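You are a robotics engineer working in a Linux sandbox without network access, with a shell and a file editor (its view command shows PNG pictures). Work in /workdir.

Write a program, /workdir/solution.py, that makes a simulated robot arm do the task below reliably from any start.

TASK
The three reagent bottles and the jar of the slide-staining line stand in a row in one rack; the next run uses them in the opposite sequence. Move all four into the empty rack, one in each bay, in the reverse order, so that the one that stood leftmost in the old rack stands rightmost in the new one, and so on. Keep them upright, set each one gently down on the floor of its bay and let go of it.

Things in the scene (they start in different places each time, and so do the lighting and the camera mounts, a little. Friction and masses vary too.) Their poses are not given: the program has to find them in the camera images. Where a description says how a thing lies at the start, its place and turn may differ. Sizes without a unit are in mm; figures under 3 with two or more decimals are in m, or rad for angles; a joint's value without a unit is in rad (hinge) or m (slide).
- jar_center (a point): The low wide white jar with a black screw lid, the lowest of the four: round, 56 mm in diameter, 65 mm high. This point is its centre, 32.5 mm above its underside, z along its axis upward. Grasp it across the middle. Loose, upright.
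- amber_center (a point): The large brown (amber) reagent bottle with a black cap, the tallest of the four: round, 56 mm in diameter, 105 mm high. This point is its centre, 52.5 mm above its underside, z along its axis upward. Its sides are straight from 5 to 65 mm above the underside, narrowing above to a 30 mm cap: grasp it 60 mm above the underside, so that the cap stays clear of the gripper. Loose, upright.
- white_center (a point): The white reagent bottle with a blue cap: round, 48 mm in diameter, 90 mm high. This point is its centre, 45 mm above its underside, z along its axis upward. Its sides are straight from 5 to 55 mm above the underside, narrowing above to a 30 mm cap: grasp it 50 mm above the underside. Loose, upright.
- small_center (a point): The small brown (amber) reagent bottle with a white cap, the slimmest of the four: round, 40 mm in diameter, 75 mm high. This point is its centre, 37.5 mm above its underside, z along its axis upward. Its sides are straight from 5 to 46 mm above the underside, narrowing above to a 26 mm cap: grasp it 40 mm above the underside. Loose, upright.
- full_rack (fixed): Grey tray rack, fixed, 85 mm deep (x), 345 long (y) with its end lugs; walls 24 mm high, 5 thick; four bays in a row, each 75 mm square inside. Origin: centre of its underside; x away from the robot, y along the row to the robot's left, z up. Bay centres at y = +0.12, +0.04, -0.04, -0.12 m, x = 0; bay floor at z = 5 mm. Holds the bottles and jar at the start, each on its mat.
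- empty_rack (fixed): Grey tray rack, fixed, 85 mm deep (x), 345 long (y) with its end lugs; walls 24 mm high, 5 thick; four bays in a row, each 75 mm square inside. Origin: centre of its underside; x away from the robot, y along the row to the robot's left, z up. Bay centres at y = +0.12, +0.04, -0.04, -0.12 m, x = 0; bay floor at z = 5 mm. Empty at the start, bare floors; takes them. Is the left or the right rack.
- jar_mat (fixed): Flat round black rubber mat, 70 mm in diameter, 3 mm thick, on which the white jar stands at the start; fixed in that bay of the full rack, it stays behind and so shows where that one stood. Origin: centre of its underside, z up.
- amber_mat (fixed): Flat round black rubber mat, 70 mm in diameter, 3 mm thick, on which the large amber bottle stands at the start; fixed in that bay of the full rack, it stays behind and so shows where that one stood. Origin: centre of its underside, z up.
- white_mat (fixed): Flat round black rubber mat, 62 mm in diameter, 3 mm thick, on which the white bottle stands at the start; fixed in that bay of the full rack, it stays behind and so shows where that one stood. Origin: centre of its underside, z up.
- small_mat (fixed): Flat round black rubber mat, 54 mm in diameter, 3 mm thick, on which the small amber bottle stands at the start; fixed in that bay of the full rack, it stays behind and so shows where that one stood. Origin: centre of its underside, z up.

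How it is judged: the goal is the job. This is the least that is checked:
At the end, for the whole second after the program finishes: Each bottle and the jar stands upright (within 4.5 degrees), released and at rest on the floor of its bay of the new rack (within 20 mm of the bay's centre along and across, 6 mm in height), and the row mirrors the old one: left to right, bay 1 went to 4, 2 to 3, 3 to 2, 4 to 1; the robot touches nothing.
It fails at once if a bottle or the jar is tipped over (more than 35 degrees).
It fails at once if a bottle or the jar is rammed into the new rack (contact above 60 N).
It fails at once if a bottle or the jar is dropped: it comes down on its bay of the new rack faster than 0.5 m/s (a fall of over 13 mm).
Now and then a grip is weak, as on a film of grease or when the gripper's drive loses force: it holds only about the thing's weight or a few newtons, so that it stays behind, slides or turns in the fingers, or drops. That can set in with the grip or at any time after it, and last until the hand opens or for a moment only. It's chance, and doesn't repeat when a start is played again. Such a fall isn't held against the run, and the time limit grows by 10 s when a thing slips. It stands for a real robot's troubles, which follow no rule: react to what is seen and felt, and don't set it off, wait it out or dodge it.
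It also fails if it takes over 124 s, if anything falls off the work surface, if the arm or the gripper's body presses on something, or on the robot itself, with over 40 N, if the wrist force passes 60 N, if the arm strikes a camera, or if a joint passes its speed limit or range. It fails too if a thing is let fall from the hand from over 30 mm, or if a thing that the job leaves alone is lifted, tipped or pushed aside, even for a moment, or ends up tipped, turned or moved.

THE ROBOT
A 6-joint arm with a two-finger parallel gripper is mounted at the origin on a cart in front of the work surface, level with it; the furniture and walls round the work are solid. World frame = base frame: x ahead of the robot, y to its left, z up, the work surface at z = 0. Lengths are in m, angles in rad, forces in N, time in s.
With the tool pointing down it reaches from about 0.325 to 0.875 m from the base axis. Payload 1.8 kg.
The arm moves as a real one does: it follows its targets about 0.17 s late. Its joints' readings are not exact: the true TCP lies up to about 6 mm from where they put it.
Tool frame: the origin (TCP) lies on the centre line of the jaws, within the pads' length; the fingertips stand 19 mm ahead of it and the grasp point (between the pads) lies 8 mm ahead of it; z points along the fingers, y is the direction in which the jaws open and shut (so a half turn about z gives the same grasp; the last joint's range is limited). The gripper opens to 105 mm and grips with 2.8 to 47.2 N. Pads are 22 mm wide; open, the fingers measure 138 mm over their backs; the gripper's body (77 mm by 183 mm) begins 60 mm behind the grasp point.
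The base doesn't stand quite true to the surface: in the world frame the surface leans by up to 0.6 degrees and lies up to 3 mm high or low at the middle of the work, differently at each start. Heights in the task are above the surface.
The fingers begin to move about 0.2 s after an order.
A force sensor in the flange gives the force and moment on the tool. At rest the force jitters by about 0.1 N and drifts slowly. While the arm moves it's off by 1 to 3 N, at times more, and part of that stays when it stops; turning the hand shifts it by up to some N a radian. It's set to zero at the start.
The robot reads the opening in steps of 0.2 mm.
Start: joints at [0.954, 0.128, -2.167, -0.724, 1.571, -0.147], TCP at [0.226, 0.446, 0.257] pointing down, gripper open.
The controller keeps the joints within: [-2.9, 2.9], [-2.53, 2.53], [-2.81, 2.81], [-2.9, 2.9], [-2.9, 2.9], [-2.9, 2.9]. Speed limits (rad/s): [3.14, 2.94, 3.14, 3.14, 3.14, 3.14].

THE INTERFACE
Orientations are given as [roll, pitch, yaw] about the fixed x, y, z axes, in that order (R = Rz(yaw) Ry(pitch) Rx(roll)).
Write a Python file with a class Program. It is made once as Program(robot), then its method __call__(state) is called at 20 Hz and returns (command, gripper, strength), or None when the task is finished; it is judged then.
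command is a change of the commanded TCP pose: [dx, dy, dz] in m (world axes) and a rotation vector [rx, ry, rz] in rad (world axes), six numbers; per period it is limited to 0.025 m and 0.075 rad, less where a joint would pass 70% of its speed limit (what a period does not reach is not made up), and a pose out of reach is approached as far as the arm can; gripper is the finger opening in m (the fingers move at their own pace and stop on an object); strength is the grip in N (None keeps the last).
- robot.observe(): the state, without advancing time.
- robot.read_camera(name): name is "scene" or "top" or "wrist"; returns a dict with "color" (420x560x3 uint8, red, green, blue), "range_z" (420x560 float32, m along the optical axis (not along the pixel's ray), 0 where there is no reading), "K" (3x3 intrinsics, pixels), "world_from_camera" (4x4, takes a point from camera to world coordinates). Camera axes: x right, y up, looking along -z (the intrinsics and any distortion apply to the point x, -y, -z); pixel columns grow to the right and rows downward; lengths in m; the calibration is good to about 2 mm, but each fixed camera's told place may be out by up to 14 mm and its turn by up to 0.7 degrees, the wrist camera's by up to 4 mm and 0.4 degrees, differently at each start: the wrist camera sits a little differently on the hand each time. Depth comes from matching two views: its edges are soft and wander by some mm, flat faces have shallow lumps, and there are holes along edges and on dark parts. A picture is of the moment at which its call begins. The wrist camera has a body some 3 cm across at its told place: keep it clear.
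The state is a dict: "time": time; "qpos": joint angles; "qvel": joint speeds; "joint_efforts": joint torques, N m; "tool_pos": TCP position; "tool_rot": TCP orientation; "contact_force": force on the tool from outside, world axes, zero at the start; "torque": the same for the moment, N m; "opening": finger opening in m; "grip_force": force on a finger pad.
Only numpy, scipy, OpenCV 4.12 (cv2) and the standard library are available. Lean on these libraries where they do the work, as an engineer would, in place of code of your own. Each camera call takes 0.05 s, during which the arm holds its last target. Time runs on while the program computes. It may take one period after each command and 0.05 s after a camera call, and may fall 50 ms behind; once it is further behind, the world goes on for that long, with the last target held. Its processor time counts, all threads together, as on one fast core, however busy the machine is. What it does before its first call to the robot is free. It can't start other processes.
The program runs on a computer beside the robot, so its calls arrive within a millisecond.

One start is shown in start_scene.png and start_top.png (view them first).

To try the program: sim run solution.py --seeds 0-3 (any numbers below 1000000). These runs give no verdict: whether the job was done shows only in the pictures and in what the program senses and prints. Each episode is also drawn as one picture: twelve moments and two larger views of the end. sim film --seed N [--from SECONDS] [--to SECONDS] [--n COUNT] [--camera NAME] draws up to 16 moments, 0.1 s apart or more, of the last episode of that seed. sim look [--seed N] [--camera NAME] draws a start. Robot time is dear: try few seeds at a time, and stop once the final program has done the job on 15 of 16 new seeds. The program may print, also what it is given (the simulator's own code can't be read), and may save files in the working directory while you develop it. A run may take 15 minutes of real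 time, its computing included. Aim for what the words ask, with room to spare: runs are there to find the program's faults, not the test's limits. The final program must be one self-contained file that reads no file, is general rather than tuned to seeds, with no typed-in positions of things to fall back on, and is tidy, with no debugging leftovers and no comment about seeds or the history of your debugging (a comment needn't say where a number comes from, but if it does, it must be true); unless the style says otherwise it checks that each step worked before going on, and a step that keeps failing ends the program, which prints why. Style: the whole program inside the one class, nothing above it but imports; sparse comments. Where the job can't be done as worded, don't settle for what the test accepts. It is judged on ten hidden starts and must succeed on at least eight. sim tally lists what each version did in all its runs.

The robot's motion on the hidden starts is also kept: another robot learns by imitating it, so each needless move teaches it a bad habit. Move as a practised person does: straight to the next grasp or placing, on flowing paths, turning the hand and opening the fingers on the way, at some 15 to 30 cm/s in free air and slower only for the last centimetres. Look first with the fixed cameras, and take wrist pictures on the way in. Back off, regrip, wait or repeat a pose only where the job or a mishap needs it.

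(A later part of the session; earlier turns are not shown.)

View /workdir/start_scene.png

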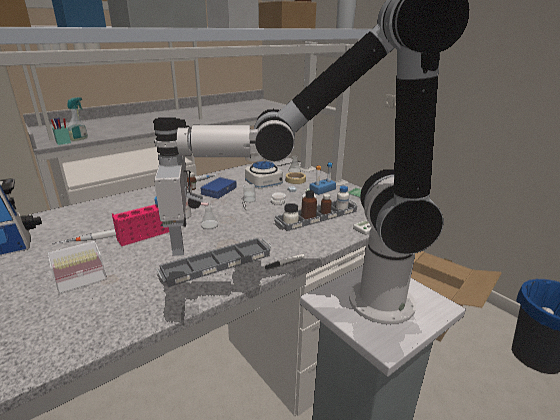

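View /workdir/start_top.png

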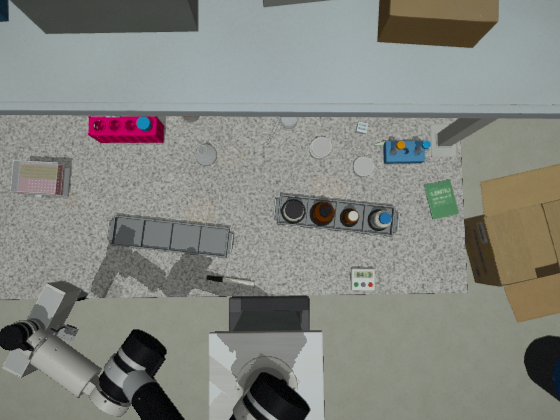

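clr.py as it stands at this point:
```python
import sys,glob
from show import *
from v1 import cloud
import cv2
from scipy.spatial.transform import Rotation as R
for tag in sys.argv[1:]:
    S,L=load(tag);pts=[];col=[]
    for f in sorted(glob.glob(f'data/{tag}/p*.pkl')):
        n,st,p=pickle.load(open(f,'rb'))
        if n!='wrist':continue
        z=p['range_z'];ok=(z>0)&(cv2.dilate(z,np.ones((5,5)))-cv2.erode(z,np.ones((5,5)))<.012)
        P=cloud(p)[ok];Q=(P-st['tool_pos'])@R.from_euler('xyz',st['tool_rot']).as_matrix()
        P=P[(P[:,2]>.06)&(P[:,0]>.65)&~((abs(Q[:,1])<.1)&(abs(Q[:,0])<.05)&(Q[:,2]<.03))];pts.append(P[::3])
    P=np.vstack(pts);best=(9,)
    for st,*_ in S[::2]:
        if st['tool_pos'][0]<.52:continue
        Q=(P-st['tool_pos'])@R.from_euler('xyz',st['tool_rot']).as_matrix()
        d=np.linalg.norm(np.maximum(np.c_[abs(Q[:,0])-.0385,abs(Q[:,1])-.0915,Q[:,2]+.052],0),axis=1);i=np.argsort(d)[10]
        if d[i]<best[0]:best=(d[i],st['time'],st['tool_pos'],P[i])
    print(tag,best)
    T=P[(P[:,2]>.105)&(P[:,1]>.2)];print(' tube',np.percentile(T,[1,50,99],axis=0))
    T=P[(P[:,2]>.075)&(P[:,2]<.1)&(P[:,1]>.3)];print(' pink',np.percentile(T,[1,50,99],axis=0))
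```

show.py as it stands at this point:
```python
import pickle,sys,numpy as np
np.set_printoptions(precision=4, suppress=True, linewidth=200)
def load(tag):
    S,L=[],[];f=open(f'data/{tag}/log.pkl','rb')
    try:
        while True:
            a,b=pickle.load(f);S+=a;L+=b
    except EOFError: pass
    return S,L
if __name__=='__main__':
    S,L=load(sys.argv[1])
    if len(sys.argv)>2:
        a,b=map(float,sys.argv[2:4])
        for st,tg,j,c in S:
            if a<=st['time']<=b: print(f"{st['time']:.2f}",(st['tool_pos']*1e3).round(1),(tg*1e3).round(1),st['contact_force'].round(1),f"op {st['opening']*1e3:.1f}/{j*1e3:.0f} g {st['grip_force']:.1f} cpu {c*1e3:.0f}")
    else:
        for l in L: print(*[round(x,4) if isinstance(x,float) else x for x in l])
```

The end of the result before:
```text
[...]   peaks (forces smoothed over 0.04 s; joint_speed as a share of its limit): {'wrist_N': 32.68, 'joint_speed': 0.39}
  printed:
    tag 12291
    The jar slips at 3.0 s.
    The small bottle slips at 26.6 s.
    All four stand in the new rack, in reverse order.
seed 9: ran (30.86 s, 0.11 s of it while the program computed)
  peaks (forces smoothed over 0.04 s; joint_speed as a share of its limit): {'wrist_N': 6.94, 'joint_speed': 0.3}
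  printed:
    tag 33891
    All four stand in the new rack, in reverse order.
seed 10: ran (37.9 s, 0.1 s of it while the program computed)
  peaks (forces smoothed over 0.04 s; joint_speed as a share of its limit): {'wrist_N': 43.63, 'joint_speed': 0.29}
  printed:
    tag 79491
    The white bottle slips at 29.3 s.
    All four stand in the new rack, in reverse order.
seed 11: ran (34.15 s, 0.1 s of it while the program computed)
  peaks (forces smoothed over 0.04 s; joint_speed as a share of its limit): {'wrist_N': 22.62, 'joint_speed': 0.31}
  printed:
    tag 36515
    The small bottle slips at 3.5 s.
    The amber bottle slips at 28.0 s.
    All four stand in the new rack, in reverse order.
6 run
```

```bash
cd /workdir; python3 clr.py 62563 42147 | grep -v -E "^ "; for t in 62563 42147 12291 33891 79491 36515; do echo == $t; python3 show.py $t | grep -E "survey|angles|abort|released|search" | sed 's/np.float64//g' | cut -c1-170; done; python3 show.py 79491 29.1 31.5;  python3 show.py 79491 | awk '$1>29 && $1<32'
```

```bash
cd /workdir; python3 show.py 12291 2.8 4.8;python3 show.py 12291 26.5 28.2; cat > pk.py <<'E'
from show import *
for tag in sys.argv[1:]:
    S,L=load(tag);F=np.array([np.linalg.norm(s[0]['contact_force']) for s in S]);t=np.array([s[0]['time'] for s in S])
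    print(tag,[(round(t[i],2).item(),round(F[i]).__int__()) for i in range(1,len(F)-1) if F[i]>9 and F[i]>=F[max(i-6,0):i+7].max()], 'cpu',round(max(s[3] for s in S[1:]),3))
E
python3 pk.py 62563 42147 12291 33891 79491 36515
```

```text
62563 (np.float64(0.013625803277331207), 3.1583, array([0.6076, 0.3175, 0.0552]), array([0.6898, 0.2938, 0.0948]))
42147 (np.float64(0.02105748439905567), 9.4083, array([0.6088, 0.3179, 0.0472]), array([0.6936, 0.2889, 0.0964]))
== 62563
0.0 survey [0.0765 0.0936 0.1093 0.0762] [0.294  0.0059 0.3333 0.013 ]
0.0 angles small bottle ((-1.6852799106166476), ((0.7504915783575616), (0.0))) 1.3614
3.3583 angles small bottle ((-3.5999999999999996), ((1.4311699866353502), (0.0))) 1.4312
8.1583 released small bottle [ 0.0012  0.0001 -0.0004] [0. 0. 1.] True
8.1583 angles white bottle ((-3.5999999999999996), ((1.413744963228942), (0.0))) 1.4137
12.5083 angles white bottle ((-3.5999999999999996), ((1.4403002540027345), (0.0))) 1.4403
16.6583 released white bottle [ 0.002   0.0006 -0.0006] [0. 0. 1.] True
16.6583 angles amber bottle ((-3.5999999999999996), ((1.4118730336836702), (0.0))) 1.4119
20.3583 angles amber bottle ((-3.5999999999999996), ((1.4423439315392075), (0.0))) 1.4423
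23.7583 released amber bottle [ 0.0021  0.0008 -0.0005] [0. 0. 1.] True
23.7583 angles jar ((-3.5999999999999996), ((1.4116920516976814), (0.0))) 1.4117
26.8083 angles jar ((-3.5999999999999996), ((1.4446044771318745), (0.0))) 1.4446
29.3583 released jar [ 0.0002  0.0012 -0.0005] [0. 0. 1.] True
== 42147
0.0 survey [0.0987 0.0788 0.1138 0.0733] [0.016  0.2566 0.3383 0.0303]
0.0 angles jar ((-3.5999999999999996), ((1.4660765716752369), (0.0))) 1.4661
4.9583 angles jar ((-2.727335374002835), ((0.5235987755982988), (0.0))) 1.3963
9.6083 released jar [0.0016 0.0011 0.0004] [0. 0. 1.] True
9.6083 angles amber bottle ((-3.5999999999999996), ((1.4854079595125693), (0.0))) 1.4854
13.8083 angles amber bottle ((-3.5999999999999996), ((1.3912942241797668), (0.0))) 1.3913
17.6583 released amber bottle [0.0019 0.0004 0.0008] [0. 0. 1.] True
17.6583 angles small bottle ((-3.5999999999999996), ((1.4888932870254228), (0.0))) 1.4889
21.3083 angles small bottle ((-3.5999999999999996), ((1.3937104587574587), (0.0))) 1.3937
24.6083 released small bottle [0.0029 0.0003 0.0003] [0. 0. 1.] True
24.6083 angles white bottle ((-3.5999999999999996), ((1.487378145928557), (0.0))) 1.4874
27.5583 angles white bottle ((-3.5999999999999996), ((1.395026099691536), (0.0))) 1.395
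30.0083 released white bottle [0.0023 0.     0.0004] [0. 0. 1.] True
== 12291
0.0 survey [0.0757 0.1104 0.0946 0.0782] [0.0261 0.3429 0.0221 0.2734]
0.0 angles jar ((-3.5999999999999996), ((1.710422666954443), (0.0))) 1.7104
2.9 angles jar ((-3.5999999999999996), ((1.53588974175501), (0.0))) 1.5359
3.05 abort jar [0.4818 0.3383 0.0533 1.7104 0.    ] [0.4826 0.3386 0.0492] [ 2.6185 -0.7848  0.4508]
3.6 released jar [-0.0323  0.6334  0.0017] [0. 0. 1.] False
3.6 angles jar ((-3.5999999999999996), ((1.6935657942454956), (0.0))) 1.6936
4.4 angles jar ((-3.5999999999999996), ((1.53588974175501), (0.0))) 1.5359
9.0 released jar [ 0.0019 -0.0006 -0.0002] [0. 0. 1.] True
9.0 angles amber bottle ((-3.5999999999999996), ((1.6935657942454956), (0.0))) 1.6936
13.1 angles amber bottle ((-3.5999999999999996), ((1.5218112886477473), (0.0))) 1.5218
17.0 released amber bottle [ 0.0023 -0.0011  0.    ] [0. 0. 1.] True
17.0 angles white bottle ((-3.5999999999999996), ((1.6855594934033378), (0.0))) 1.6856
20.45 angles white bottle ((-3.5999999999999996), ((1.5198922168679507), (0.0))) 1.5199
23.6 released white bottle [ 0.0023  0.0003 -0.0002] [0. 0. 1.] True
23.6 angles small bottle ((-3.5999999999999996), ((1.6897858195934514), (0.0))) 1.6898
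26.35 angles small bottle ((-3.5999999999999996), ((1.5147675079688652), (0.0))) 1.5148
26.55 abort small bottle [0.5087 0.1007 0.0609 1.6898 0.    ] [0.5086 0.1015 0.0536] [ 3.2313 -0.9276 -0.387 ]
27.8 released small bottle [-0.0193  0.1543  0.0032] [0. 0. 1.] False
27.8 angles small bottle ((-3.5999999999999996), ((1.6931521626776749), (0.0))) 1.6932
28.4 angles small bottle ((-3.5999999999999996), ((1.5147675079688652), (0.0))) 1.5148
30.65 released small bottle [ 0.0024  0.0005 -0.0001] [0. 0. 1.] True
== 33891
0.0 survey [0.0729 0.1008 0.0734 0.1107] [0.0159 0.0061 0.2461 0.3175]
0.0 angles amber bottle ((-3.5999999999999996), ((1.6755160819145563), (0.0))) 1.6755
4.7083 angles amber bottle ((-3.5999999999999996), ((1.7397071311706327), (0.0))) 1.7397
9.1583 released amber bottle [ 0.0009  0.0007 -0.0003] [0. 0. 1.] True
9.1583 angles small bottle ((-3.5999999999999996), ((1.6903302813979753), (0.0))) 1.6903
13.2583 angles small bottle ((-3.5999999999999996), ((1.7423711061456606), (0.0))) 1.7424
17.0583 released small bottle [ 0.0017  0.0013 -0.0004] [0. 0. 1.] True
17.0583 angles white bottle ((-3.5999999999999996), ((1.6866537204368897), (0.0))) 1.6867
20.4583 angles white bottle ((-3.5999999999999996), ((1.744537269412193), (0.0))) 1.7445
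23.6083 released white bottle [ 0.0021  0.0008 -0.0006] [0. 0. 1.] True
23.6083 angles jar ((-3.5999999999999996), ((1.686846231426841), (0.0))) 1.6868
26.3083 angles jar ((-3.5999999999999996), ((1.7375437304477879), (0.0))) 1.7375
28.6583 released jar [ 0.0019  0.001  -0.0005] [0. 0. 1.] True
== 79491
0.0 survey [0.0758 0.1091 0.0764 0.0948] [0.1651 0.2179 0.026  0.0141]
0.0 angles small bottle ((-3.5447441448124173), ((1.4311699866353502), (0.0))) 1.4312
3.25 angles small bottle ((-3.5999999999999996), ((1.710422666954443), (0.0))) 1.7104
8.4 released small bottle [ 0.0026 -0.0006  0.0001] [0. 0. 1.] True
8.4 angles amber bottle ((-3.5999999999999996), ((1.4371551662584225), (0.0))) 1.4372
13.15 angles amber bottle ((-3.5999999999999996), ((1.7108092189450312), (0.0))) 1.7108
17.6 released amber bottle [ 0.0028 -0.0009  0.0004] [0. 0. 1.] True
17.6 angles jar ((-3.5999999999999996), ((1.4377641610735474), (0.0))) 1.4378
21.75 angles jar ((-3.5999999999999996), ((1.7100655333248458), (0.0))) 1.7101
25.65 released jar [ 0.0021  0.     -0.0001] [0. 0. 1.] True
25.65 angles white bottle ((-3.5999999999999996), ((1.4375498978769745), (0.0))) 1.4375
29.1 angles white bottle ((-3.5999999999999996), ((1.7149016065976805), (0.0))) 1.7149
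29.3 abort white bottle [0.552  0.1763 0.0724 1.4375 0.    ] [0.5526 0.1766 0.0654] [-0.0264 -1.0974  0.5217]
30.55 released white bottle [0.1526 0.3066 0.0023] [0. 0. 1.] False
30.55 angles white bottle ((-3.5999999999999996), ((1.4447575685474132), (0.0))) 1.4448
31.15 angles white bottle ((-3.5999999999999996), ((1.7149016065976805), (0.0))) 1.7149
31.35 abort white bottle [0.5529 0.1766 0.0724 1.4448 0.    ] [0.554  0.1774 0.0654] [-0.8179 -1.6592 12.6498]
31.95 released white bottle [0.153  0.3064 0.0022] [0. 0. 1.] False
31.95 angles white bottle ((-3.5999999999999996), ((1.4447575685474132), (0.0))) 1.4448
32.6 angles white bottle ((-3.5999999999999996), ((1.7149016065976805), (0.0))) 1.7149
35.6 released white bottle [0.0009 0.0008 0.0001] [0. 0. 1.] True
== 36515
0.0 survey [0.074  0.0713 0.0962 0.1109] [0.2318 0.0213 0.008  0.3147]
0.0 angles small bottle ((-3.5999999999999996), ((1.3962634015954636), (0.0))) 1.3963
3.3 angles small bottle ((-3.5999999999999996), ((1.4311699866353502), (0.0))) 1.4312
3.45 abort small bottle [0.5677 0.2248 0.0545 1.3963 0.    ] [0.5683 0.2249 0.0503] [ 0.423  -0.2448  0.3499]
4.0 released small bottle [0.2121 0.6425 0.0007] [0. 0. 1.] False
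4.0 angles small bottle ((-3.5999999999999996), ((1.384624288480872), (0.0))) 1.3846
4.75 angles small bottle ((-3.5999999999999996), ((1.4311699866353502), (0.0))) 1.4312
9.45 released small bottle [ 0.0017 -0.0014  0.0001] [0. 0. 1.] True
9.45 angles jar ((-3.5999999999999996), ((1.384624288480872), (0.0))) 1.3846
13.7 angles jar ((-3.5999999999999996), ((1.4261828009418303), (0.0))) 1.4262
17.75 released jar [ 0.0018 -0.0008  0.0001] [0. 0. 1.] True
17.75 angles white bottle ((-3.5999999999999996), ((1.3854255977350618), (0.0))) 1.3854
21.4 angles white bottle ((-3.5999999999999996), ((1.4296029174638516), (0.0))) 1.4296
24.8 released white bottle [0.0007 0.0007 0.0001] [0. 0. 1.] True
24.8 angles amber bottle ((-3.5999999999999996), ((1.3861558039214659), (0.0))) 1.3862
27.8 angles amber bottle ((-3.5999999999999996), ((1.4318335924165728), (0.0))) 1.4318
28.0 abort amber bottle [ 0.5218 -0.0079  0.0778  1.3862  0.    ] [ 0.522  -0.0075  0.0707] [ 0.9673 -0.3658 -0.6409]
28.55 released amber bottle [0.1253 0.1611 0.0039] [0. 0. 1.] False
28.55 angles amber bottle ((-3.5999999999999996), ((1.3874659981842834), (0.0))) 1.3875
29.4 angles amber bottle ((-3.5999999999999996), ((1.4318335924165728), (0.0))) 1.4318
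31.8 released amber bottle [0.0004 0.0008 0.0006] [0. 0. 1.] True
29.10 [552.6 176.3  65.4] [ 552.   176.3   65.2 1437.5    0. ] [ 0.1 -1.4  1.1] op 45.2/0 g 30.0 cpu 1
29.15 [552.6 176.3  65.4] [ 552.   176.3   67.1 1437.5    0. ] [-1.8 -1.5  2.8] op 45.2/0 g 30.0 cpu 0
29.20 [552.7 176.3  65.4] [ 552.   176.3   69.4 1437.5    0. ] [-2.1 -1.4  2. ] op 45.2/0 g 30.0 cpu 0
29.25 [552.6 176.3  65.4] [ 552.   176.3   72.4 1437.5    0. ] [-1.9 -1.4  2.1] op 45.2/0 g 30.0 cpu 0
29.30 [552.6 176.6  65.4] [ 552.   176.3   72.4 1437.5    0. ] [-0.  -1.1  0.5] op 45.4/0 g 11.9 cpu 0
29.35 [552.3 176.9  65.6] [ 552.   176.3   72.4 1437.5    0. ] [ 0.1 -0.7 -0.4] op 45.4/0 g 10.0 cpu 1
29.40 [551.8 177.   66.4] [ 552.   176.3   72.4 1437.5    0. ] [-0.1 -1.1 -1.9] op 44.8/0 g 47.0 cpu 0
29.45 [551.8 177.1  68.1] [ 552.   176.3   72.4 1437.5    0. ] [-0.  -0.9 -1.8] op 44.8/0 g 47.0 cpu 0
29.50 [552.2 177.1  70.2] [ 552.   176.3   71.4 1437.5    0. ] [ 0.5 -0.6 -1.3] op 44.8/0 g 47.0 cpu 18
29.60 [552.7 177.2  72.7] [ 552.   176.3   70.4 1437.5    0. ] [-0.4 -1.1 -1. ] op 44.8/0 g 47.0 cpu 0
29.65 [552.7 177.2  73.1] [ 552.   176.3   69.4 1437.5    0. ] [-0.6 -1.1 -1.2] op 44.8/0 g 47.0 cpu 0
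29.70 [552.7 177.2  73.1] [ 552.   176.3   68.4 1437.5    0. ] [-0.6 -0.8 -1.7] op 44.8/0 g 47.0 cpu 0
29.75 [552.7 177.2  73.1] [ 552.   176.3   67.4 1437.5    0. ] [-0.1 -1.2 -1.6] op 44.8/0 g 47.0 cpu 16
29.85 [552.7 177.2  73.1] [ 552.   176.3   66.4 1437.5    0. ] [-0.1 -1.1 -1.7] op 44.8/0 g 47.0 cpu 0
29.90 [552.7 177.2  72.9] [ 552.   176.3   65.4 1437.5    0. ] [-0.5 -1.  -1.1] op 44.8/0 g 47.0 cpu 0
29.95 [552.4 177.2  71.9] [ 552.   176.3   64.4 1437.5    0. ] [-0.9 -0.5 -1. ] op 44.8/0 g 47.0 cpu 0
30.00 [552.5 177.2  70.8] [ 552.   176.3   63.4 1437.5    0. ] [-0.2 -1.3 -0.7] op 44.8/0 g 47.0 cpu 15
30.10 [552.1 177.1  67.5] [ 552.   176.3   62.4 1437.5    0. ] [-0.1 -0.8 -1.3] op 44.8/0 g 47.0 cpu 0
30.15 [551.9 177.1  66.1] [ 552.   176.3   61.4 1437.5    0. ] [ 0.1 -0.9 -1.7] op 44.8/0 g 47.0 cpu 0
30.20 [552.1 177.3  65.7] [ 552.   176.3   63.4 1437.5    0. ] [-14.   -0.4  21.9] op 44.8/0 g 47.3 cpu 0
30.25 [552.4 177.4  65.5] [ 552.   176.3   63.4 1437.5    0. ] [-25.6  -1.9  36.4] op 44.8/78 g 47.7 cpu 0
30.30 [552.5 177.4  65.5] [ 552.   176.3   63.4 1437.5    0. ] [-25.2  -1.9  35.7] op 44.8/78 g 47.7 cpu 0
30.35 [552.5 177.4  65.5] [ 552.   176.3   63.4 1437.5    0. ] [-25.5  -2.   35.8] op 44.8/78 g 47.7 cpu 0
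30.40 [552.5 177.4  65.5] [ 552.   176.3   63.4 1437.5    0. ] [-25.5  -1.7  35.6] op 44.8/78 g 47.7 cpu 0
30.45 [552.5 177.4  65.5] [ 552.   176.3   63.4 1437.5    0. ] [-25.3  -1.9  35.8] op 44.8/78 g 47.7 cpu 1
30.50 [552.6 177.3  65.2] [ 552.   176.3   63.4 1437.5    0. ] [-0.8  0.3  0.2] op 49.0/78 g 0.0 cpu 0
30.55 [552.4 177.2  64.9] [ 552.   176.3   63.4 1437.5    0. ] [-0.6 -0.3 -0.8] op 56.7/78 g 0.0 cpu 16
30.65 [552.4 177.2  64.7] [ 552.9  176.6   63.8 1444.8    0. ] [ 0.  -1.  -0.2] op 73.4/78 g 0.0 cpu 0
30.70 [552.4 177.1  64.6] [ 552.9  176.6   63.8 1444.8    0. ] [ 0.  -0.9  0.6] op 76.4/0 g 0.0 cpu 0
30.75 [552.4 177.2  64.6] [ 552.9  176.6   63.8 1444.8    0. ] [ 0.  -1.2  0. ] op 77.4/0 g 0.0 cpu 0
30.80 [552.4 177.2  64.6] [ 552.9  176.6   63.8 1444.8    0. ] [-0.6 -1.4  0.1] op 77.8/0 g 0.0 cpu 0
30.85 [553.  177.3  64.9] [ 552.9  176.6   63.8 1444.8    0. ] [-0.3 -1.2  0.7] op 78.0/0 g 0.0 cpu 0
30.90 [553.5 177.4  65.3] [ 552.9  176.6   63.8 1444.8    0. ] [-0.3 -0.9 -0. ] op 78.0/0 g 0.0 cpu 0
30.95 [553.8 177.4  65.4] [ 552.9  176.6   63.8 1444.8    0. ] [-0.3 -0.7 -0. ] op 73.8/0 g 0.0 cpu 1
31.00 [553.9 177.4  65.5] [ 552.9  176.6   63.8 1444.8    0. ] [-0.3 -0.8  0.3] op 66.1/0 g 0.0 cpu 0
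31.05 [553.9 177.4  65.5] [ 552.9  176.6   63.8 1444.8    0. ] [-0.5 -0.8  0.2] op 57.3/0 g 0.0 cpu 0
31.10 [553.9 177.5  65.5] [ 552.9  176.6   63.8 1444.8    0. ] [-0.1 -0.7  0.2] op 48.0/0 g 0.0 cpu 0
31.15 [553.9 177.5  65.5] [ 552.9  176.6   65.2 1444.8    0. ] [ 0.2 -1.3 -0.3] op 45.0/0 g 29.9 cpu 1
31.20 [553.9 177.4  65.5] [ 552.9  176.6   67.1 1444.8    0. ] [ 1.1 -0.7  1. ] op 45.0/0 g 29.9 cpu 0
31.25 [553.9 177.4  65.5] [ 552.9  176.6   69.4 1444.8    0. ] [ 0.4 -1.3  3.9] op 45.0/0 g 30.0 cpu 0
31.30 [554.  177.4  65.4] [ 552.9  176.6   72.4 1444.8    0. ] [-1.3 -1.4  9.4] op 45.0/0 g 30.0 cpu 0
31.35 [554.  177.4  65.4] [ 554.   177.4   65.4 1444.8    0. ] [-0.8 -1.7 12.6] op 45.0/0 g 30.1 cpu 1
31.40 [553.7 177.4  65.5] [ 554.   177.4   65.4 1444.8    0. ] [ 2.4 -0.9  3.2] op 45.0/0 g 29.9 cpu 0
31.45 [553.1 177.3  65.6] [ 554.   177.4   65.4 1444.8    0. ] [ 0.7 -0.6  0.9] op 45.0/0 g 29.9 cpu 0
31.50 [553.  177.3  65.6] [ 554.   177.4   65.4 1444.8    0. ] [ 1.  -0.8  1.7] op 45.0/0 g 29.9 cpu 0
29.1 closed white bottle 0.0452 [0.552  0.1763 0.0638 1.4375 0.    ] [0.5526 0.1763 0.0654]
29.1 angles white bottle (np.float64(-3.5999999999999996), (np.float64(1.7149016065976805), np.float64(0.0))) 1.7149
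29.3 abort white bottle [0.552  0.1763 0.0724 1.4375 0.    ] [0.5526 0.1766 0.0654] [-0.0264 -1.0974  0.5217]
29.5 fit white bottle 387 0.9821 6 [-0.      0.0003  0.0589] [-0.0121 -0.0022 -0.9999]
29.5 set_down 0.0045 -1.2559 0.0448
29.75 fit white bottle 390 0.9848 6 [0.0002 0.0004 0.0589] [-0.0161 -0.0027 -0.9999]
29.75 set_down 0.0074 -1.6462 0.0448
30.0 fit white bottle 390 0.9823 6 [0.0002 0.0004 0.059 ] [-0.0154 -0.0044 -0.9999]
30.0 set_down 0.005 -0.6785 0.0448
30.55 fit white bottle 367 0.9677 5 [0.5518 0.177  0.0068] [ 0.0224 -0.0072  0.9997]
30.55 released white bottle [0.1526 0.3066 0.0023] [0. 0. 1.] False
30.55 angles white bottle (np.float64(-3.5999999999999996), (np.float64(1.4447575685474132), np.float64(0.0))) 1.4448
30.55 pick white bottle [0.5529 0.1766 0.0638 1.4448 0.    ]
31.15 closed white bottle 0.045 [0.5529 0.1766 0.0638 1.4448 0.    ] [0.5539 0.1775 0.0655]
31.15 angles white bottle (np.float64(-3.5999999999999996), (np.float64(1.7149016065976805), np.float64(0.0))) 1.7149
31.35 abort white bottle [0.5529 0.1766 0.0724 1.4448 0.    ] [0.554  0.1774 0.0654] [-0.8179 -1.6592 12.6498]
31.6 fit white bottle 381 0.9845 6 [-0.0009 -0.0007  0.0588] [-0.0018  0.0175 -0.9998]
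31.6 set_down 0.0001 -1.5877 0.045
31.95 fit white bottle 362 0.9755 4 [0.5527 0.1767 0.0068] [ 0.0135 -0.0051  0.9999]
31.95 released white bottle [0.153  0.3064 0.0022] [0. 0. 1.] False
31.95 angles white bottle (np.float64(-3.5999999999999996), (np.float64(1.4447575685474132), np.float64(0.0))) 1.4448
31.95 pick white bottle [0.5534 0.1765 0.0638 1.4448 0.    ]
```

```text
2.80 [482.4 338.8  49.2] [ 481.8  338.3   47.6 1710.4    0. ] [ 3.9 -1.1  0.3] op 65.3/0 g 0.0 cpu 0
2.85 [482.5 338.6  49.2] [ 481.8  338.3   47.6 1710.4    0. ] [ 2.  -1.6  0.4] op 56.1/0 g 1.3 cpu 0
2.90 [482.6 338.6  49.2] [ 481.8  338.3   49.2 1710.4    0. ] [ 2.6 -0.8 -0.7] op 54.7/0 g 30.0 cpu 3
2.95 [482.6 338.5  49.2] [ 481.8  338.3   51.  1710.4    0. ] [ 3.  -0.8 -0.6] op 54.7/0 g 30.0 cpu 0
3.00 [482.6 338.6  49.2] [ 481.8  338.3   53.3 1710.4    0. ] [ 2.7 -0.8 -0.5] op 54.7/0 g 30.0 cpu 0
3.05 [482.6 338.6  49.2] [ 481.8  338.3   53.3 1710.4    0. ] [ 2.6 -0.8  0.5] op 55.3/0 g 7.2 cpu 0
3.10 [482.6 338.6  49.2] [ 481.8  338.3   53.3 1710.4    0. ] [ 3.  -0.7 -0.2] op 55.7/0 g 4.1 cpu 0
3.15 [482.6 338.6  49.4] [ 481.8  338.3   53.3 1710.4    0. ] [ 2.7 -1.3  0.1] op 55.7/0 g 3.9 cpu 0
3.20 [482.5 338.5  49.8] [ 481.8  338.3   53.3 1710.4    0. ] [ 4.2 -0.3 -0.4] op 55.7/0 g 3.8 cpu 0
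3.25 [482.5 338.5  50.7] [ 481.8  338.3   53.3 1710.4    0. ] [ 4.1 -1.  -0.4] op 55.7/86 g 3.8 cpu 17
3.35 [482.8 338.7  52.7] [ 481.8  338.3   53.3 1710.4    0. ] [ 3.  -0.9 -0.1] op 55.1/86 g 3.8 cpu 0
3.40 [482.9 338.7  53.5] [ 481.8  338.3   53.3 1710.4    0. ] [ 1.7 -1.2  1.1] op 54.9/86 g 3.8 cpu 0
3.45 [483.  338.8  54. ] [ 481.8  338.3   53.3 1710.4    0. ] [ 1.7 -1.1  0.9] op 54.7/86 g 3.8 cpu 0
3.50 [483.  338.8  54.2] [ 481.8  338.3   53.3 1710.4    0. ] [ 1.4 -1.5  0.7] op 54.7/86 g 3.8 cpu 0
3.55 [483.1 338.8  54.4] [ 481.8  338.3   53.3 1710.4    0. ] [ 3.4 -0.8  0.1] op 58.7/86 g 0.0 cpu 0
3.60 [483.1 338.8  54.4] [ 481.8  338.3   53.3 1710.4    0. ] [ 3.4 -0.7 -0.1] op 66.3/86 g 0.0 cpu 17
3.70 [483.  338.8  54.4] [ 481.9  338.3   51.9 1706.6    0. ] [ 3.4 -1.  -0.2] op 82.2/86 g 0.0 cpu 1
3.75 [483.  338.8  54.5] [ 482.3  338.3   50.2 1701.9    0. ] [ 3.6 -0.8 -0.3] op 84.6/86 g 0.0 cpu 0
3.80 [483.  338.7  54.5] [ 482.8  338.3   48.6 1697.5    0. ] [ 3.5 -0.6 -0.2] op 85.6/86 g 0.0 cpu 0
3.85 [483.  338.8  54.5] [ 483.1  338.4   47.3 1693.8    0. ] [ 3.4 -0.9 -0.2] op 85.8/86 g 0.0 cpu 0
3.90 [483.  338.8  54.5] [ 483.2  338.4   47.2 1693.6    0. ] [ 3.6 -0.8 -0.2] op 86.0/86 g 0.0 cpu 1
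3.95 [483.  338.7  54.2] [ 483.2  338.4   47.2 1693.6    0. ] [ 4.  -0.5  0.4] op 86.0/0 g 0.0 cpu 0
4.00 [482.5 338.5  52.9] [ 483.2  338.4   47.2 1693.6    0. ] [ 3.3 -0.8  0.1] op 86.0/0 g 0.0 cpu 0
4.05 [482.2 338.3  51.3] [ 483.2  338.4   47.2 1693.6    0. ] [ 3.3 -0.5  0.4] op 86.0/0 g 0.0 cpu 0
4.10 [481.9 338.2  49.8] [ 483.2  338.4   47.2 1693.6    0. ] [ 3.3 -0.6 -0.3] op 86.0/0 g 0.0 cpu 0
4.15 [481.8 338.1  48.6] [ 483.2  338.4   47.2 1693.6    0. ] [ 2.9 -1.  -0.3] op 86.0/0 g 0.0 cpu 0
4.20 [482.2 338.3  48.2] [ 483.2  338.4   47.2 1693.6    0. ] [ 3.  -0.9 -0.2] op 81.8/0 g 0.0 cpu 0
4.25 [482.6 338.5  48.1] [ 483.2  338.4   47.2 1693.6    0. ] [ 3.5 -0.8  0.2] op 74.2/0 g 0.0 cpu 0
4.30 [482.8 338.6  48.1] [ 483.2  338.4   47.2 1693.6    0. ] [ 3.2 -0.7  0.1] op 65.3/0 g 0.0 cpu 0
4.35 [483.  338.8  48.2] [ 483.2  338.4   47.2 1693.6    0. ] [ 2.4 -0.9  0.8] op 56.1/0 g 2.0 cpu 0
4.40 [483.  338.8  48.2] [ 483.2  338.4   48.8 1693.6    0. ] [ 1.9 -1.7  1.4] op 54.9/0 g 30.0 cpu 3
4.45 [483.  338.8  48.2] [ 483.2  338.4   50.6 1693.6    0. ] [ 2.1 -1.4  1.2] op 54.9/0 g 30.0 cpu 0
4.50 [483.  338.8  48.2] [ 483.2  338.4   52.9 1693.6    0. ] [ 2.2 -1.6  1.2] op 54.9/0 g 30.0 cpu 0
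4.55 [483.  338.8  48.2] [ 483.2  338.4   56.  1693.6    0. ] [ 1.9 -1.4  1.2] op 54.9/0 g 30.0 cpu 0
4.60 [483.  338.8  48.2] [ 483.2  338.4   59.9 1693.6    0. ] [ 1.9 -1.5  1.3] op 54.9/0 g 30.0 cpu 0
4.65 [483.1 338.8  48.6] [ 483.2  338.4   64.9 1693.6    0. ] [ 3.4 -0.7 -1.4] op 54.9/0 g 30.0 cpu 0
4.70 [482.8 338.7  49.9] [ 483.2  338.4   71.3 1693.6    0. ] [ 3.2 -0.2 -2.5] op 54.9/0 g 30.0 cpu 0
4.75 [482.8 338.6  52.8] [ 483.2  338.4   79.5 1693.6    0. ] [ 3.4 -0.6 -3. ] op 54.9/0 g 30.0 cpu 0
4.80 [483.2 338.9  57.6] [ 483.2  338.4   89.4 1693.6    0. ] [ 3.5 -0.5 -2.9] op 54.9/0 g 30.0 cpu 0
26.50 [508.7 101.5  53.7] [ 508.7  100.7   60.9 1689.8    0. ] [-0.2 -1.8  5.8] op 38.8/0 g 30.0 cpu 0
26.55 [508.6 101.5  53.6] [ 508.7  100.7   60.9 1689.8    0. ] [ 3.2 -0.9 -0.4] op 39.2/0 g 10.7 cpu 0
26.60 [508.6 101.5  54.2] [ 508.7  100.7   60.9 1689.8    0. ] [ 3.8 -0.7 -1.5] op 38.2/0 g 47.0 cpu 0
26.65 [508.4 101.5  55.3] [ 508.7  100.7   60.9 1689.8    0. ] [ 3.5 -0.7 -1.2] op 38.2/0 g 47.0 cpu 0
26.70 [508.7 101.5  57.5] [ 508.7  100.7   60.9 1689.8    0. ] [ 2.9 -0.4 -0.7] op 38.2/0 g 47.0 cpu 1
26.75 [509.3 101.5  59.6] [ 508.7  100.7   59.9 1689.8    0. ] [ 3.3 -0.6 -0.2] op 38.2/0 g 47.0 cpu 16
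26.85 [509.8 101.5  61.9] [ 508.7  100.7   58.9 1689.8    0. ] [ 3.  -0.8 -0.7] op 38.2/0 g 47.0 cpu 0
26.90 [509.8 101.5  62.1] [ 508.7  100.7   57.9 1689.8    0. ] [ 3.  -0.5 -0.7] op 38.2/0 g 47.0 cpu 1
26.95 [509.8 101.5  62.1] [ 508.7  100.7   56.9 1689.8    0. ] [ 3.4 -0.8 -0.7] op 38.2/0 g 47.0 cpu 0
27.00 [509.8 101.6  62.1] [ 508.7  100.7   55.9 1689.8    0. ] [ 3.1 -0.6 -0.9] op 38.2/0 g 47.0 cpu 15
27.10 [509.7 101.5  61.7] [ 508.7  100.7   54.9 1689.8    0. ] [ 3.  -1.1 -0.3] op 38.2/0 g 47.0 cpu 0
27.15 [509.3 101.5  60.7] [ 508.7  100.7   53.9 1689.8    0. ] [ 3.7 -0.7 -0.5] op 38.2/0 g 47.0 cpu 0
27.20 [509.1 101.5  59.6] [ 508.7  100.7   52.9 1689.8    0. ] [ 3.4 -0.7 -0.5] op 38.2/0 g 47.0 cpu 0
27.25 [509.  101.5  58.4] [ 508.7  100.7   51.9 1689.8    0. ] [ 3.2 -0.6 -0.3] op 38.2/0 g 47.0 cpu 15
27.35 [508.5 101.5  55.3] [ 508.7  100.7   50.9 1689.8    0. ] [ 3.7 -0.6 -0.5] op 38.2/0 g 47.0 cpu 0
27.40 [508.3 101.5  54.1] [ 508.7  100.7   49.9 1689.8    0. ] [ 3.5 -1.  -0.4] op 38.2/0 g 47.0 cpu 0
27.45 [508.5 101.5  53.7] [ 508.7  100.7   51.9 1689.8    0. ] [-8.5 -1.4 18.9] op 38.2/0 g 47.1 cpu 0
27.50 [508.9 101.5  53.6] [ 508.7  100.7   51.9 1689.8    0. ] [-12.7  -1.8  26.4] op 38.2/70 g 47.2 cpu 0
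27.55 [509.2 101.5  53.6] [ 508.7  100.7   51.9 1689.8    0. ] [-15.2  -2.1  30.9] op 38.2/70 g 47.2 cpu 0
27.60 [509.2 101.5  53.6] [ 508.7  100.7   51.9 1689.8    0. ] [-13.5  -2.   28.2] op 38.2/70 g 47.2 cpu 0
27.65 [509.2 101.5  53.6] [ 508.7  100.7   51.9 1689.8    0. ] [-13.7  -1.7  28.3] op 38.2/70 g 47.2 cpu 0
27.70 [509.2 101.5  53.6] [ 508.7  100.7   51.9 1689.8    0. ] [-13.5  -1.8  28.2] op 38.2/70 g 47.2 cpu 0
27.75 [509.1 101.5  53.3] [ 508.7  100.7   51.9 1689.8    0. ] [ 1.9 -0.  -0.2] op 42.4/70 g 0.0 cpu 0
27.80 [509.1 101.5  53.3] [ 508.7  100.7   51.9 1689.8    0. ] [ 3.2 -0.3 -0.4] op 50.0/70 g 0.0 cpu 12
27.90 [509.1 101.5  53.3] [ 509.8  100.5   52.1 1693.2    0. ] [ 3.3 -0.9 -0.1] op 65.9/70 g 0.0 cpu 0
27.95 [509.2 101.5  53.4] [ 509.8  100.5   52.1 1693.2    0. ] [ 2.9 -1.  -0. ] op 68.5/0 g 0.0 cpu 0
28.00 [509.2 101.5  53.4] [ 509.8  100.5   52.1 1693.2    0. ] [ 2.7 -1.  -0.1] op 69.5/0 g 0.0 cpu 0
28.05 [510.  101.6  53.8] [ 509.8  100.5   52.1 1693.2    0. ] [ 3.4 -0.3  0.1] op 69.7/0 g 0.0 cpu 0
28.10 [510.4 101.6  53.9] [ 509.8  100.5   52.1 1693.2    0. ] [ 3.2 -1.3  0.4] op 69.9/0 g 0.0 cpu 0
28.15 [510.4 101.6  53.6] [ 509.8  100.5   52.1 1693.2    0. ] [ 3.  -0.7  0. ] op 69.9/0 g 0.0 cpu 0
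28.20 [510.4 101.6  53.5] [ 509.8  100.5   52.1 1693.2    0. ] [ 3.  -1.3 -0.1] op 65.9/0 g 0.0 cpu 0
62563 [(7.86, 11), (16.36, 11), (23.46, 18), (29.11, 17)] cpu 0.023
42147 [(9.31, 10), (17.41, 13), (24.36, 14), (29.76, 15)] cpu 0.021
12291 [(8.7, 10), (16.8, 14), (23.3, 16), (27.55, 35), (28.55, 9), (30.4, 14)] cpu 0.02
33891 [] cpu 0.023
79491 [(8.15, 12), (17.35, 14), (25.4, 17), (30.25, 45), (31.35, 13), (35.35, 28)] cpu 0.024
36515 [(9.2, 14), (17.5, 15), (24.55, 18), (31.55, 24)] cpu 0.021
```

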